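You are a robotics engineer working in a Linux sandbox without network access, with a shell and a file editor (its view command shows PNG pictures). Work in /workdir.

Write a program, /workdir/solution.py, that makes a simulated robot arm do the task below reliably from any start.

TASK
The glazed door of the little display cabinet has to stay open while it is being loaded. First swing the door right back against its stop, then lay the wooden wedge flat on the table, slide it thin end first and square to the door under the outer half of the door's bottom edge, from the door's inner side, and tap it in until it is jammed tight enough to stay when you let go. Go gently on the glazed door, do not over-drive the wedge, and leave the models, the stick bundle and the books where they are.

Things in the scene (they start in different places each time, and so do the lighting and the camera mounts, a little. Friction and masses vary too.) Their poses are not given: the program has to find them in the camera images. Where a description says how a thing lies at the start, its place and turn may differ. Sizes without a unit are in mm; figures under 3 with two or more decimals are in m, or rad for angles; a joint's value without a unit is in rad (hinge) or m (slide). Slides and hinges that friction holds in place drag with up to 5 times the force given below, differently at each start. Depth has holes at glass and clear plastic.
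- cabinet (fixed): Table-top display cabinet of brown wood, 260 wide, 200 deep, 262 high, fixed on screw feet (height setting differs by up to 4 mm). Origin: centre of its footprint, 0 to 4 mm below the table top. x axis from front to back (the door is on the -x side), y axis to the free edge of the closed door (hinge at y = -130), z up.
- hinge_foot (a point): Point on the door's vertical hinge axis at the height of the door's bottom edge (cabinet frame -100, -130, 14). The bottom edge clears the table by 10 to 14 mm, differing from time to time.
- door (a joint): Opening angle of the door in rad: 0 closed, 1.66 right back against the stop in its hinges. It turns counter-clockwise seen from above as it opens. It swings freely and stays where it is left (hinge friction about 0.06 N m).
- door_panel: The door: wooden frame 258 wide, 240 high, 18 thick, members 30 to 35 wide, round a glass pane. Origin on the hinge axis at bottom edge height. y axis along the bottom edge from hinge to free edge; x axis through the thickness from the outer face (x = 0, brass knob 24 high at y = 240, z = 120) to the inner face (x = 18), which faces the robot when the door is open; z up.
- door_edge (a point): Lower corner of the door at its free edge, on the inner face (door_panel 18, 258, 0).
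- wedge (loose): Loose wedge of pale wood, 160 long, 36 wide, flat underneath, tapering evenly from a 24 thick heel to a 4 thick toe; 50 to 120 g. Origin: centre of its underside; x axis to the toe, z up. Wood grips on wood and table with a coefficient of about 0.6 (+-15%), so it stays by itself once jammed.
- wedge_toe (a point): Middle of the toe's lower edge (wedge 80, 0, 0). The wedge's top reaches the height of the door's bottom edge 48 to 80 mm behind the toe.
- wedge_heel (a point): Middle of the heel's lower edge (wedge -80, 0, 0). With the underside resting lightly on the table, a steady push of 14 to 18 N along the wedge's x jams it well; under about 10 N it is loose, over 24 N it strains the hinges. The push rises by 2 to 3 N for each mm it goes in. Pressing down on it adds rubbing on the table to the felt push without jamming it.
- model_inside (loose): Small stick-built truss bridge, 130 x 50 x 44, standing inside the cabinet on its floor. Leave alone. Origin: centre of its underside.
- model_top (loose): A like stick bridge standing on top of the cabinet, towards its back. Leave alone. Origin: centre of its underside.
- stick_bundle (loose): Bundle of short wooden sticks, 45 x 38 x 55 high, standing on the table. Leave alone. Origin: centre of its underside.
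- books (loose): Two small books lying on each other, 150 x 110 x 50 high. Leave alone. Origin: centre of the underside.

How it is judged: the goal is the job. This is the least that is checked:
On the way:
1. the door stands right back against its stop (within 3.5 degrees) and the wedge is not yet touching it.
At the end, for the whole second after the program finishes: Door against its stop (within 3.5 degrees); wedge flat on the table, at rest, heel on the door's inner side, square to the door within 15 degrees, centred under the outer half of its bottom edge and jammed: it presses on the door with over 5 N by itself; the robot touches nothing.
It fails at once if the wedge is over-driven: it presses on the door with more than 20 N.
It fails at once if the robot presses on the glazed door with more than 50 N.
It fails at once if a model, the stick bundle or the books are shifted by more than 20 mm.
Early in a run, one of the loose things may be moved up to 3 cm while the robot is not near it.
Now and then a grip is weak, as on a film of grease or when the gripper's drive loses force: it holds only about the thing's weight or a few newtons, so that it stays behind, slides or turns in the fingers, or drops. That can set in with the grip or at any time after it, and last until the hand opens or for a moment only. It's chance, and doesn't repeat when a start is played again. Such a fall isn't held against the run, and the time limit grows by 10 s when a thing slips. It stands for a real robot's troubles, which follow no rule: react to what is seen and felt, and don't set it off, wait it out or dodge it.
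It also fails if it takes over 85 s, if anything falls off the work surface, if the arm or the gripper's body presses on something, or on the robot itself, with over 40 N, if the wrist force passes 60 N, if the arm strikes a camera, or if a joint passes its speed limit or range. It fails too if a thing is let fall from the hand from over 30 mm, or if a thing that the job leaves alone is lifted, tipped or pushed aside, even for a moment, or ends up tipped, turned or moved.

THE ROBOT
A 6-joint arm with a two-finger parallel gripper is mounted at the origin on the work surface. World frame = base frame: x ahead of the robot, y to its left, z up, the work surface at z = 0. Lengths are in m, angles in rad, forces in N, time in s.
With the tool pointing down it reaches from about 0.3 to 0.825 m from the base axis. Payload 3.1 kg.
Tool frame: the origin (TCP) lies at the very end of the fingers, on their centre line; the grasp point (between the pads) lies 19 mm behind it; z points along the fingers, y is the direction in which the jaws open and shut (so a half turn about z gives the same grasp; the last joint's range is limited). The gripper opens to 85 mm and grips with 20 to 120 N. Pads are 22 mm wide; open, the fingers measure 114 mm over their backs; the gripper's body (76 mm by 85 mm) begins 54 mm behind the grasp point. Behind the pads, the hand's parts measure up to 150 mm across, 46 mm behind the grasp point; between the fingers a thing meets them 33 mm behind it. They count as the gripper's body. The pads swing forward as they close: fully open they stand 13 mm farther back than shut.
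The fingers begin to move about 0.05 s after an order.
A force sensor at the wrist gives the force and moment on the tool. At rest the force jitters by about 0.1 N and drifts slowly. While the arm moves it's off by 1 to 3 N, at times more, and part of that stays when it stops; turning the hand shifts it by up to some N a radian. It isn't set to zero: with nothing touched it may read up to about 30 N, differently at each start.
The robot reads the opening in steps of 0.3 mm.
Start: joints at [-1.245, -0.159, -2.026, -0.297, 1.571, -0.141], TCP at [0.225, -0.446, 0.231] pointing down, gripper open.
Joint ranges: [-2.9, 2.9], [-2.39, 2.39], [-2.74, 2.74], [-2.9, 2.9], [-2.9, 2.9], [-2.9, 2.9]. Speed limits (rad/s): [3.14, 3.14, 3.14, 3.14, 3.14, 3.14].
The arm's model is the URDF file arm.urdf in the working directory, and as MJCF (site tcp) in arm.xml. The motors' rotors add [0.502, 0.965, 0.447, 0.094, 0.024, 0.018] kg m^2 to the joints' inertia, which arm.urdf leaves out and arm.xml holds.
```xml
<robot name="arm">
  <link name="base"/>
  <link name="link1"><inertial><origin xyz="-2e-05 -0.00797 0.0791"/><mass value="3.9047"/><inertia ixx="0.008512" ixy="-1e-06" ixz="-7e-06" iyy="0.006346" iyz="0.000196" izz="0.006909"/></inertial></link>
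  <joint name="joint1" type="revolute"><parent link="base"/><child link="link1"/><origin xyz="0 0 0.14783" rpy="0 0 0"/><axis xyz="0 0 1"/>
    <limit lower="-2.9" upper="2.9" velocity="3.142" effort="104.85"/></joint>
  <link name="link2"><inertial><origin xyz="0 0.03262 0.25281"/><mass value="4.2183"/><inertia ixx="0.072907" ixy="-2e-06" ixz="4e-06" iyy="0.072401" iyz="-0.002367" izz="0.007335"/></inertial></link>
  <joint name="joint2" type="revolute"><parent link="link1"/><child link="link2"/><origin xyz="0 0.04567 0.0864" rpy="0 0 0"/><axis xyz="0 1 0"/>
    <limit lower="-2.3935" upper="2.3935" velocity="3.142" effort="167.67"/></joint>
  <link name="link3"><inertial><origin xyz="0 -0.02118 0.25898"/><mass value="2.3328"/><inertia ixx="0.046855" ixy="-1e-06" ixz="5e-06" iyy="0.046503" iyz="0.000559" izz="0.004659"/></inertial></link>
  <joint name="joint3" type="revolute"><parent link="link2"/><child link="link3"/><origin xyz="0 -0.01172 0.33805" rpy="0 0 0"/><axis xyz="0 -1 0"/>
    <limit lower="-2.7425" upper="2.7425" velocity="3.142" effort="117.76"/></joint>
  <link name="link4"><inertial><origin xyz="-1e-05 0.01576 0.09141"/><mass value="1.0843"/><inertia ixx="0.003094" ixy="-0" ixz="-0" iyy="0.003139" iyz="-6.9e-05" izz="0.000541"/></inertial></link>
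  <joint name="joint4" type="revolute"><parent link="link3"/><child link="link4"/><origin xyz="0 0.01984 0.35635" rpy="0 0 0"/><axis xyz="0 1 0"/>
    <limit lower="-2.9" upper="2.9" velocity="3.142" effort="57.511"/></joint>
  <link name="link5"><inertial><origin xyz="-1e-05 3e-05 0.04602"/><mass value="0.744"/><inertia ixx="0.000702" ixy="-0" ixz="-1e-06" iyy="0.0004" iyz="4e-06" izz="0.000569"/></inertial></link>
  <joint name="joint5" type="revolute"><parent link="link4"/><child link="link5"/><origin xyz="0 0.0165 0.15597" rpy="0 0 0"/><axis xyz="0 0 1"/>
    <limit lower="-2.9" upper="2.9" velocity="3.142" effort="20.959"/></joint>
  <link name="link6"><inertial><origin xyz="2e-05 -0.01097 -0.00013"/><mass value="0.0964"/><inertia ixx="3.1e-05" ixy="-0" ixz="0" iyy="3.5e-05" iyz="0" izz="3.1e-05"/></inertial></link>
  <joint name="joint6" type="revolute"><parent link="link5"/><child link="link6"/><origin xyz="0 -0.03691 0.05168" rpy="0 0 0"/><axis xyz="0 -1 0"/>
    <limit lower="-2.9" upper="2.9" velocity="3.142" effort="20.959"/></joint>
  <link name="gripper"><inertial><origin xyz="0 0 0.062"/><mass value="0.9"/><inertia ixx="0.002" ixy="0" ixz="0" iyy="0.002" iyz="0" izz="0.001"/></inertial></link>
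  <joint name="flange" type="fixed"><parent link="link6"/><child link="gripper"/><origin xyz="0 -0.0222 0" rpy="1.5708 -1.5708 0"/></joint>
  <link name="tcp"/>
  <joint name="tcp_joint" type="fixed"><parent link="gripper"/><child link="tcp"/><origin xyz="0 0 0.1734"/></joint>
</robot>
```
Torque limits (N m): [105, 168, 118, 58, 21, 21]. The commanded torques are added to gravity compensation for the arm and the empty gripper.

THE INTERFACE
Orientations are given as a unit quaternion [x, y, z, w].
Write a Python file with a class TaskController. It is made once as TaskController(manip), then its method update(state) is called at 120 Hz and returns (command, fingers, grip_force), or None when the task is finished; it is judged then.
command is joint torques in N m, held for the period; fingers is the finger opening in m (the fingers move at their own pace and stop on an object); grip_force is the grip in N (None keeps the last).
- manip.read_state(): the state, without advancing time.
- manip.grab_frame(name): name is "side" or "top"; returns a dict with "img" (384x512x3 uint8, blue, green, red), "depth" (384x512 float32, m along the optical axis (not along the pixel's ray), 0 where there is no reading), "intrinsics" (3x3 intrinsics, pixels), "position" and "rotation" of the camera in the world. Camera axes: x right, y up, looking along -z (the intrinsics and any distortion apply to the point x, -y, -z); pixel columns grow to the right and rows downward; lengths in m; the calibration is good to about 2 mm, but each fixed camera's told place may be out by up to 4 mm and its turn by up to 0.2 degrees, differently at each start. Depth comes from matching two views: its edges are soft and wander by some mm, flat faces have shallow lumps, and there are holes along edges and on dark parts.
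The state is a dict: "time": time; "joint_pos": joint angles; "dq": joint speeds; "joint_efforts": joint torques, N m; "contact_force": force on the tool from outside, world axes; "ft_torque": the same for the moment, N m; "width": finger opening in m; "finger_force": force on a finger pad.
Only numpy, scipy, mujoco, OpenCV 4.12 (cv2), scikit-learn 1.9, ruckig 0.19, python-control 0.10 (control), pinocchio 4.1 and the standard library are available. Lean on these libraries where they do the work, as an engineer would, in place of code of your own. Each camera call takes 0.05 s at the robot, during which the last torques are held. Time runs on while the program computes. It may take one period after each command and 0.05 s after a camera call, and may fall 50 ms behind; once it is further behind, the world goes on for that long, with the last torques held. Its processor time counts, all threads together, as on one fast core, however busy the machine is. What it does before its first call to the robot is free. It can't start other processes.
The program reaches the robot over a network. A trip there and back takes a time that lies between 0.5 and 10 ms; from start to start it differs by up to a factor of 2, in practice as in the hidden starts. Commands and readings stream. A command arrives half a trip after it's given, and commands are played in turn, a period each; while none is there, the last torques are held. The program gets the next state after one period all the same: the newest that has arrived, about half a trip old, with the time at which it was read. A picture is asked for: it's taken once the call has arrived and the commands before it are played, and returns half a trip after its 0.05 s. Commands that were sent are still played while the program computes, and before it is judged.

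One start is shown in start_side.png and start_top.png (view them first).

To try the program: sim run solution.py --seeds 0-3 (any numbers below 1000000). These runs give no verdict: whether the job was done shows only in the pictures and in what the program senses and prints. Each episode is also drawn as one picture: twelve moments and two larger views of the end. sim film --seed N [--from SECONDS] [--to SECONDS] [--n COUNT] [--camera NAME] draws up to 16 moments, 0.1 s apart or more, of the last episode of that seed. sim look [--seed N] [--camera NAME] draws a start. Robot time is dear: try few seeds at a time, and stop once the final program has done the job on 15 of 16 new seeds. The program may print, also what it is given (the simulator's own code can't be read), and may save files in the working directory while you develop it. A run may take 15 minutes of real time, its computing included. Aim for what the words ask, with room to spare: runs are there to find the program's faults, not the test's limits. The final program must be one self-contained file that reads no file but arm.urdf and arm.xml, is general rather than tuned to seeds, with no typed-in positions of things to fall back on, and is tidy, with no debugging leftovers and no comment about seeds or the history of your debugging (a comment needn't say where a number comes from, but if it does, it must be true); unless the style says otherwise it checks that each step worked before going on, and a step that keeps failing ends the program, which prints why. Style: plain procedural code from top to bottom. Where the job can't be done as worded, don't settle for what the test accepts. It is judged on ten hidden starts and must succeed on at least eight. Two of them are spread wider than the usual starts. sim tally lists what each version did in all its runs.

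View /workdir/start_side.png

View /workdir/start_top.png

```bash
cd /workdir; ls -la; cat arm.xml; sim --help; sim run --help; sim look --help; nproc
```

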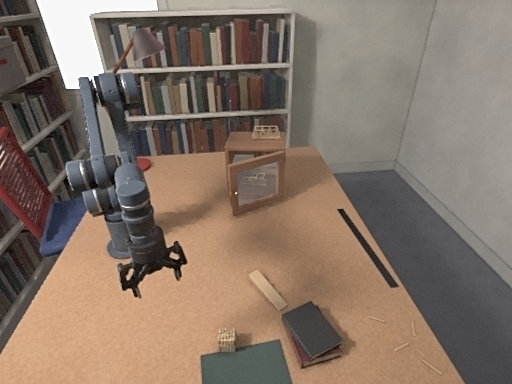

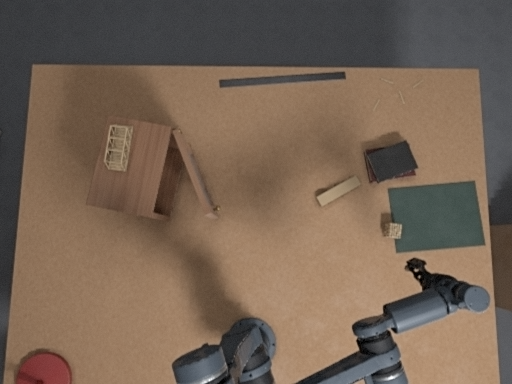

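```text
total 528
drwxr-xr-x  3 agent agent   4096 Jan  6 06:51 .
drwxr-xr-x 23 root  root    4096 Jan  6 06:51 ..
-rw-r--r--  1 agent agent   3044 Jan  1  1970 arm.urdf
-rw-r--r--  1 agent agent   2083 Jan  1  1970 arm.xml
drwxr-xr-x  2 agent agent   4096 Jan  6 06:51 pics
-rw-r--r--  1 agent agent 273189 Jan  1  1970 start_side.png
-rw-r--r--  1 agent agent 241907 Jan  1  1970 start_top.png
<mujoco model="arm">
  <compiler angle="radian" eulerseq="XYZ"/>
  <worldbody>
    <body name="link1" pos="0 0 0.14783" euler="0 0 0">
      <joint name="joint1" axis="0 0 1" range="-2.9 2.9" armature="0.502"/>
      <inertial pos="-2e-05 -0.00797 0.0791" mass="3.9047" fullinertia="0.008512 0.006346 0.006909 -1e-06 -7e-06 0.000196"/>
      <body name="link2" pos="0 0.04567 0.0864" euler="0 0 0">
        <joint name="joint2" axis="0 1 0" range="-2.3935 2.3935" armature="0.965"/>
        <inertial pos="0 0.03262 0.25281" mass="4.2183" fullinertia="0.072907 0.072401 0.007335 -2e-06 4e-06 -0.002367"/>
        <body name="link3" pos="0 -0.01172 0.33805" euler="0 0 0">
          <joint name="joint3" axis="0 -1 0" range="-2.7425 2.7425" armature="0.447"/>
          <inertial pos="0 -0.02118 0.25898" mass="2.3328" fullinertia="0.046855 0.046503 0.004659 -1e-06 5e-06 0.000559"/>
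          <body name="link4" pos="0 0.01984 0.35635" euler="0 0 0">
            <joint name="joint4" axis="0 1 0" range="-2.9 2.9" armature="0.0941"/>
            <inertial pos="-1e-05 0.01576 0.09141" mass="1.0843" fullinertia="0.003094 0.003139 0.000541 -0 -0 -6.9e-05"/>
            <body name="link5" pos="0 0.0165 0.15597" euler="0 0 0">
              <joint name="joint5" axis="0 0 1" range="-2.9 2.9" armature="0.0243"/>
              <inertial pos="-1e-05 3e-05 0.04602" mass="0.744" fullinertia="0.000702 0.0004 0.000569 -0 -1e-06 4e-06"/>
              <body name="link6" pos="0 -0.03691 0.05168" euler="0 0 0">
                <joint name="joint6" axis="0 -1 0" range="-2.9 2.9" armature="0.018"/>
                <inertial pos="2e-05 -0.01097 -0.00013" mass="0.0964" fullinertia="3.1e-05 3.5e-05 3.1e-05 -0 0 0"/>
                <body name="gripper" pos="0 -0.0222 0" euler="1.5708 -1.5708 0">
                  <inertial pos="0 0 0.062" mass="0.9" diaginertia="0.002 0.002 0.001"/>
                  <site name="tcp" pos="0 0 0.1734"/>
                </body>
              </body>
            </body>
          </body>
        </body>
      </body>
    </body>
  </worldbody>
</mujoco>usage: sim [-h] {run,look,film,tally} ...

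positional arguments:
  {run,look,film,tally}

options:
  -h, --help            show this help message and exit
usage: sim run [-h] [--seeds SEEDS] [--film] program

positional arguments:
  program

options:
  -h, --help     show this help message and exit
  --seeds SEEDS
  --film
usage: sim look [-h] [--seed SEED] [--camera CAMERA]

options:
  -h, --help       show this help message and exit
  --seed SEED
  --camera CAMERA
4
```

```bash
cd /workdir; mkdir -p data; cat > grab.py <<'E'
import numpy as np, pickle, time, os
class TaskController:
    def __init__(s, manip):
        s.m=manip
        d={n:[manip.grab_frame(n) for _ in range(3)] for n in ('top','side')}
        d['state']=manip.read_state()
        k=len(os.listdir('data'))
        pickle.dump(d,open('data/f%d.pkl'%k,'wb'))
        print(k,d['state']); 
        for n in ('top','side'): print({a:b for a,b in d[n][0].items() if a not in('img','depth')})
    def update(s,st): return None
E
sim run grab.py --seeds 0-0; ls data pics
```

```bash
cd /workdir; for s in 1 2 3 4 5 6 7 8 9 10 11 12; do sim look --seed $s --camera top; done; ls pics; sim tally
```

```text
seed 0: ran (1.61 s)
  peaks (forces smoothed over 0.04 s; joint_speed as a share of its limit): {'wrist_N': 4.12, 'joint_speed': 0.04}
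  printed:
    0 {'time': 0.3083, 'joint_pos': array([-1.24477962, -0.15266268, -2.03335093, -0.28914215,  1.57277108,
           -0.14100712]), 'dq': array([-0.00158605,  0.00102143,  0.00080704, -0.00235525,  0.00107856,
           -0.00111602]), 'joint_efforts': array([-5.07306392e-03, -1.52925741e+01,  1.94963276e+01, -4.45001503e+00,
            8.49114558e-04, -8.12231259e-04]), 'contact_force': array([  4.45577504,   9.76366429, -20.29345807]), 'ft_torque': array([0.31055676, 0.01045526, 0.0665548 ]), 'finger_force': 0.0, 'width': 0.085263}
    {'intrinsics': array([[380.37916403,   0.        , 250.34479455],
           [  0.        , 380.37916403, 188.06882296],
           [  0.        ,   0.        ,   1.        ]]), 'position': array([0.32458575, 0.0019809 , 1.29047683]), 'rotation': array([-0.05710827,  0.05882312,  0.70674186, -0.70270508])}
    {'intrinsics': array([[312.29325011,   0.        , 257.19319657],
           [  0.        , 312.29325011, 193.26343415],
           [  0.        ,   0.        ,   1.        ]]), 'position': array([ 0.42916193, -0.95384426,  0.78141177]), 'rotation': array([ 0.47842384, -0.02402272, -0.03439717,  0.8771262 ])}
1 run
data:
f0.pkl

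pics:
```

```text
picture: /workdir/pics/look_1.png
picture: /workdir/pics/look_2.png
picture: /workdir/pics/look_3.png
picture: /workdir/pics/look_4.png
picture: /workdir/pics/look_5.png
picture: /workdir/pics/look_6.png
picture: /workdir/pics/look_7.png
picture: /workdir/pics/look_8.png
picture: /workdir/pics/look_9.png
picture: /workdir/pics/look_10.png
picture: /workdir/pics/look_11.png
picture: /workdir/pics/look_12.png
look_1.png
look_10.png
look_11.png
look_12.png
look_2.png
look_3.png
look_4.png
look_5.png
look_6.png
look_7.png
look_8.png
look_9.png
version 1, grab.py: 1 runs, on seeds 0; peak wrist force 4 N, highest fall 0 mm, largest shift of a thing to be left alone 0 mm
The program as it stands hasn't run.
```

```bash
cd /workdir; python3 -c "
import cv2,numpy as np
I=[cv2.imread(f'pics/look_{i}.png') for i in range(1,13)]
print(I[0].shape)
I=[cv2.resize(i,(512,384)) for i in I]
cv2.imwrite('pics/m.png',np.vstack([np.hstack(I[k*3:k*3+3]) for k in range(4)]))"; sim run grab.py --seeds 1-11 | grep -E "seed|position"
```

View /workdir/pics/m.png

```text
(384, 512, 3)
seed 1: ran (1.61 s)
           [  0.        ,   0.        ,   1.        ]]), 'position': array([0.30866441, 0.0114798 , 1.31377656]), 'rotation': array([-0.06059054,  0.06059364,  0.71167553, -0.6972626 ])}
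           [  0.        ,   0.        ,   1.        ]]), 'position': array([ 0.42831448, -0.93896856,  0.79666525]), 'rotation': array([ 0.4729678 , -0.0141147 , -0.05002675,  0.87954509])}
seed 2: ran (1.61 s)
           [  0.        ,   0.        ,   1.        ]]), 'position': array([0.3181779 , 0.02891078, 1.31842114]), 'rotation': array([ 0.04919735, -0.06817294, -0.69942087,  0.7097482 ])}
           [  0.        ,   0.        ,   1.        ]]), 'position': array([ 0.42481517, -0.93712594,  0.81851241]), 'rotation': array([ 0.46117838, -0.02755288, -0.04203545,  0.88588281])}
seed 3: ran (1.61 s)
           [  0.        ,   0.        ,   1.        ]]), 'position': array([0.33249183, 0.01278749, 1.31753138]), 'rotation': array([ 0.05209643, -0.04522841, -0.69741163,  0.7133424 ])}
           [  0.        ,   0.        ,   1.        ]]), 'position': array([ 0.40875303, -0.93190715,  0.78116395]), 'rotation': array([ 0.47610947, -0.02573368, -0.03828928,  0.87817509])}
seed 4: ran (1.61 s)
           [  0.        ,   0.        ,   1.        ]]), 'position': array([ 3.10802397e-01, -5.57154836e-04,  1.31572081e+00]), 'rotation': array([ 0.06796517, -0.05612519, -0.69973496,  0.70894406])}
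           [  0.        ,   0.        ,   1.        ]]), 'position': array([ 0.44370196, -0.96654895,  0.81093553]), 'rotation': array([ 0.47294723, -0.0107603 , -0.01897366,  0.88082072])}
seed 5: ran (1.61 s)
           [  0.        ,   0.        ,   1.        ]]), 'position': array([0.31939555, 0.02337699, 1.30382001]), 'rotation': array([-0.04984722,  0.06226662,  0.70954815, -0.70012824])}
           [  0.        ,   0.        ,   1.        ]]), 'position': array([ 0.41174194, -0.94132541,  0.79954088]), 'rotation': array([ 0.47916135, -0.01653095, -0.05259398,  0.87599372])}
seed 6: ran (1.61 s)
           [  0.        ,   0.        ,   1.        ]]), 'position': array([ 0.34715419, -0.00307374,  1.3047285 ]), 'rotation': array([ 0.0521073 , -0.05166786, -0.70179487,  0.7085896 ])}
           [  0.        ,   0.        ,   1.        ]]), 'position': array([ 0.43017054, -0.95367322,  0.79335325]), 'rotation': array([ 0.48084583, -0.02486273, -0.01796976,  0.87626835])}
seed 7: ran (1.61 s)
           [  0.        ,   0.        ,   1.        ]]), 'position': array([0.30826251, 0.00368164, 1.29601785]), 'rotation': array([ 0.0673467 , -0.0568557 , -0.69493057,  0.71365493])}
           [  0.        ,   0.        ,   1.        ]]), 'position': array([ 0.41193786, -0.95860226,  0.79991657]), 'rotation': array([ 0.47299439, -0.01262681, -0.05000237,  0.87955479])}
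seed 8: ran (1.61 s)
           [  0.        ,   0.        ,   1.        ]]), 'position': array([0.33898635, 0.02154097, 1.30847435]), 'rotation': array([ 0.04170261, -0.06158526, -0.69580286,  0.71437142])}
           [  0.        ,   0.        ,   1.        ]]), 'position': array([ 0.44321399, -0.95038528,  0.81947249]), 'rotation': array([ 0.47254003, -0.01621022, -0.03206008,  0.88057669])}
seed 9: ran (1.61 s)
           [  0.        ,   0.        ,   1.        ]]), 'position': array([0.31761456, 0.01063937, 1.31683033]), 'rotation': array([-0.05993327,  0.06164192,  0.71360716, -0.69525039])}
           [  0.        ,   0.        ,   1.        ]]), 'position': array([ 0.44264703, -0.93795513,  0.80474666]), 'rotation': array([ 0.47125534, -0.02420489, -0.02470634,  0.8813184 ])}
seed 10: ran (1.61 s)
           [  0.        ,   0.        ,   1.        ]]), 'position': array([0.34524195, 0.00579279, 1.32185868]), 'rotation': array([ 0.04079075, -0.04704936, -0.69610923,  0.71523032])}
           [  0.        ,   0.        ,   1.        ]]), 'position': array([ 0.44418879, -0.93524846,  0.81767749]), 'rotation': array([ 0.46784431, -0.02341097, -0.01991304,  0.88327634])}
seed 11: ran (1.61 s)
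           [  0.        ,   0.        ,   1.        ]]), 'position': array([0.31656711, 0.00434907, 1.3228599 ]), 'rotation': array([-0.06306541,  0.05301436,  0.70737131, -0.70202426])}
           [  0.        ,   0.        ,   1.        ]]), 'position': array([ 0.43519758, -0.9557365 ,  0.82178553]), 'rotation': array([ 0.4710293 , -0.01151763, -0.02489288,  0.88169104])}
```

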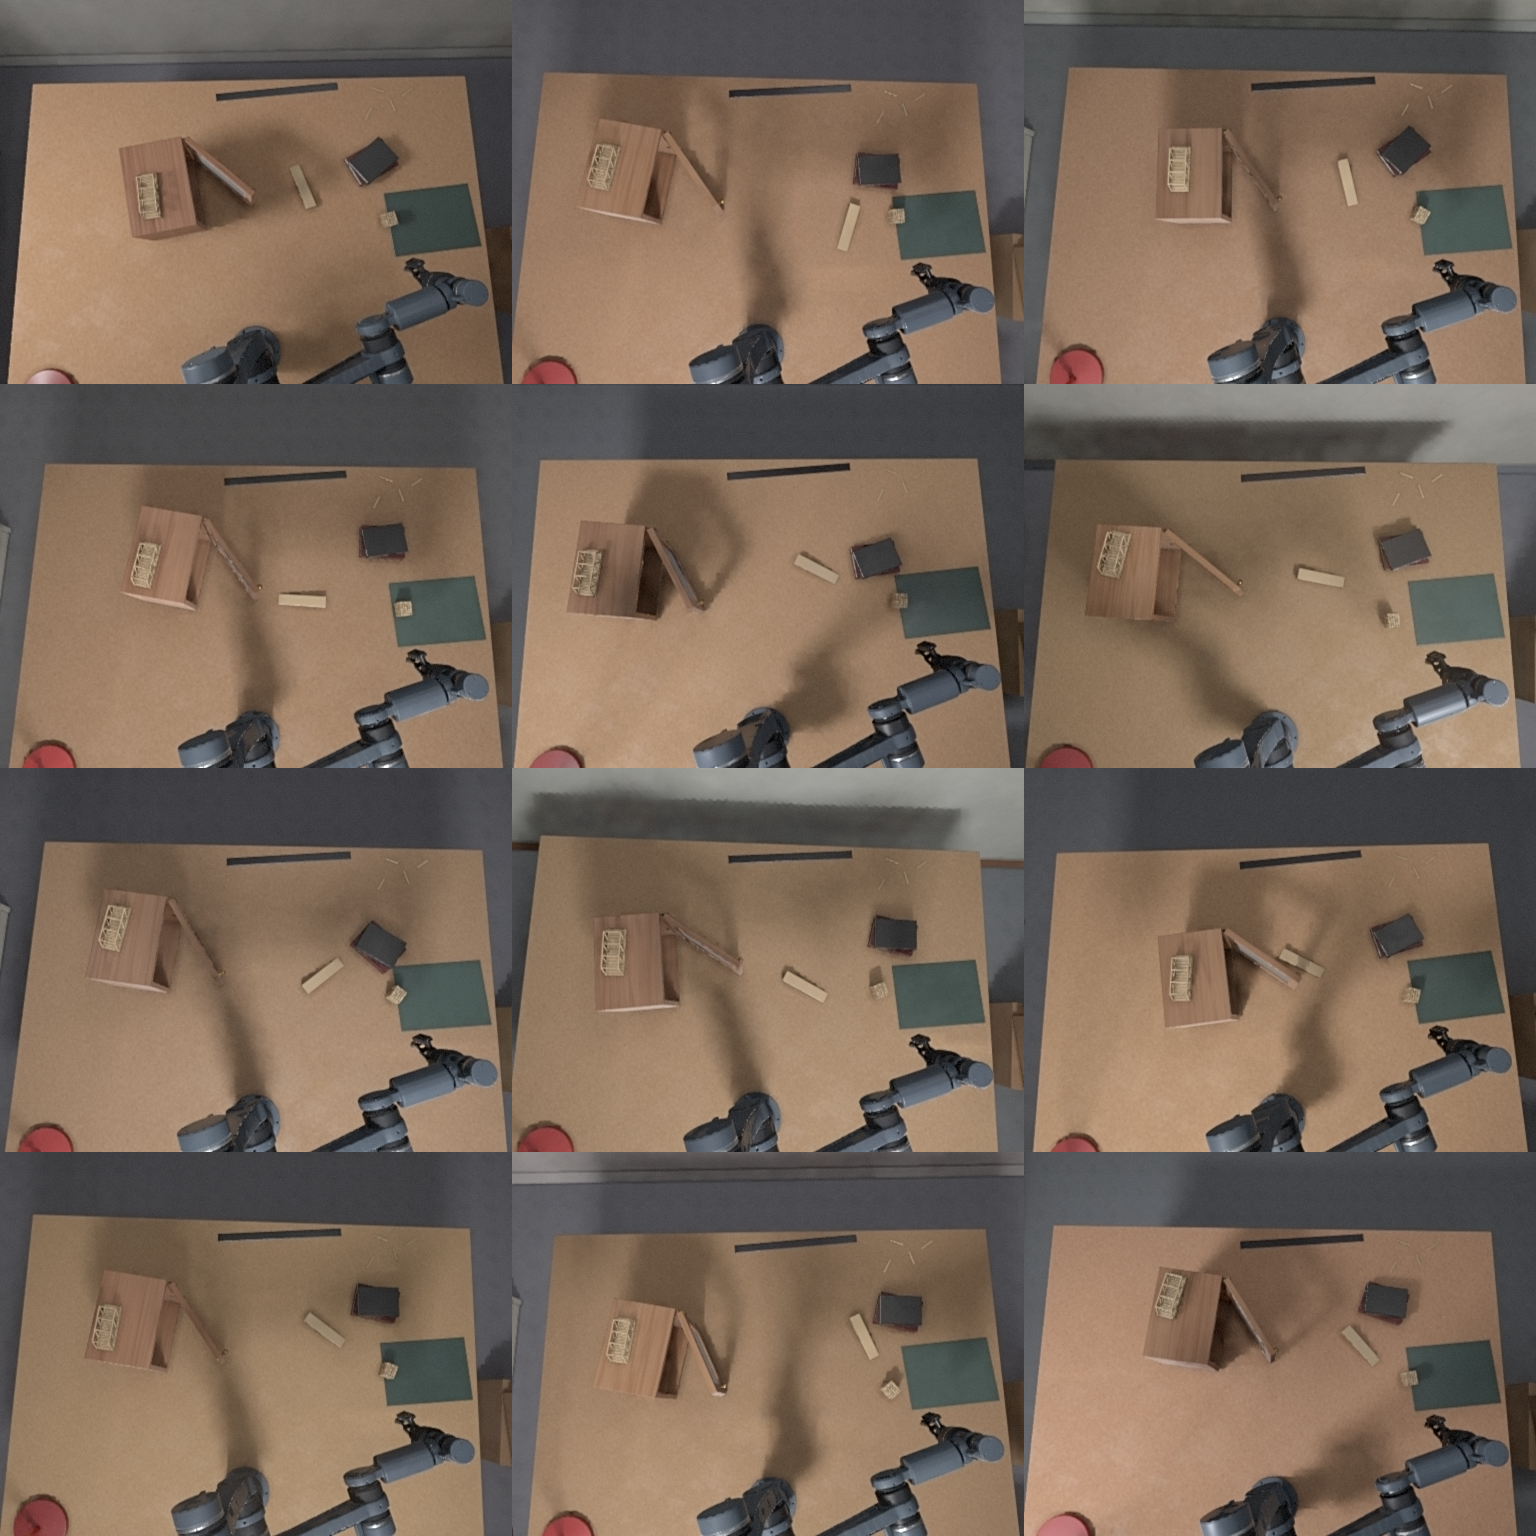

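```bash
cd /workdir; cat > vis.py <<'E'
import pickle,numpy as np,cv2,sys
from scipy.spatial.transform import Rotation as R
def cloud(f):
    K=f['intrinsics'];d=f['depth'];v,u=np.indices(d.shape)
    p=np.stack([(u-K[0,2])/K[0,0]*d,-(v-K[1,2])/K[1,1]*d,-d],-1)
    return p@R.from_quat(f['rotation']).as_matrix().T+f['position']
if __name__=='__main__':
  rows=[]
  for k in map(int,sys.argv[1:]):
    D=pickle.load(open(f'data/f{k}.pkl','rb'))
    for n in('top','side'):
        f=D[n][0];P=cloud(f);z=P[...,2];ok=f['depth']>0
        a=cv2.applyColorMap(np.clip(z/0.3*255,0,255).astype('u1'),cv2.COLORMAP_TURBO);a[~ok]=0
        b=cv2.applyColorMap(np.clip((z+.01)/0.04*255,0,255).astype('u1'),cv2.COLORMAP_TURBO);b[~ok]=0
        rows.append(np.hstack([f['img'],a,b]))
        m=ok&(abs(z)<.01); dd=(D[n][1]['depth']-f['depth'])[m&(D[n][1]['depth']>0)]
        print(k,n,np.median(z[m]),z[m].std(),dd.std())
  cv2.imwrite('pics/v.png',np.vstack(rows))
E
python3 vis.py 0 9
```

View /workdir/pics/v.png

```text
0 top -0.0034140333250383126 0.002994489563090513 0.003914719
0 side -0.001327220860898648 0.002548310534911824 0.0037545047
9 top -0.00046552027646917793 0.003272557655524677 0.0040943814
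9 side -0.0015167564710865666 0.0024113669814511797 0.0039053706
```

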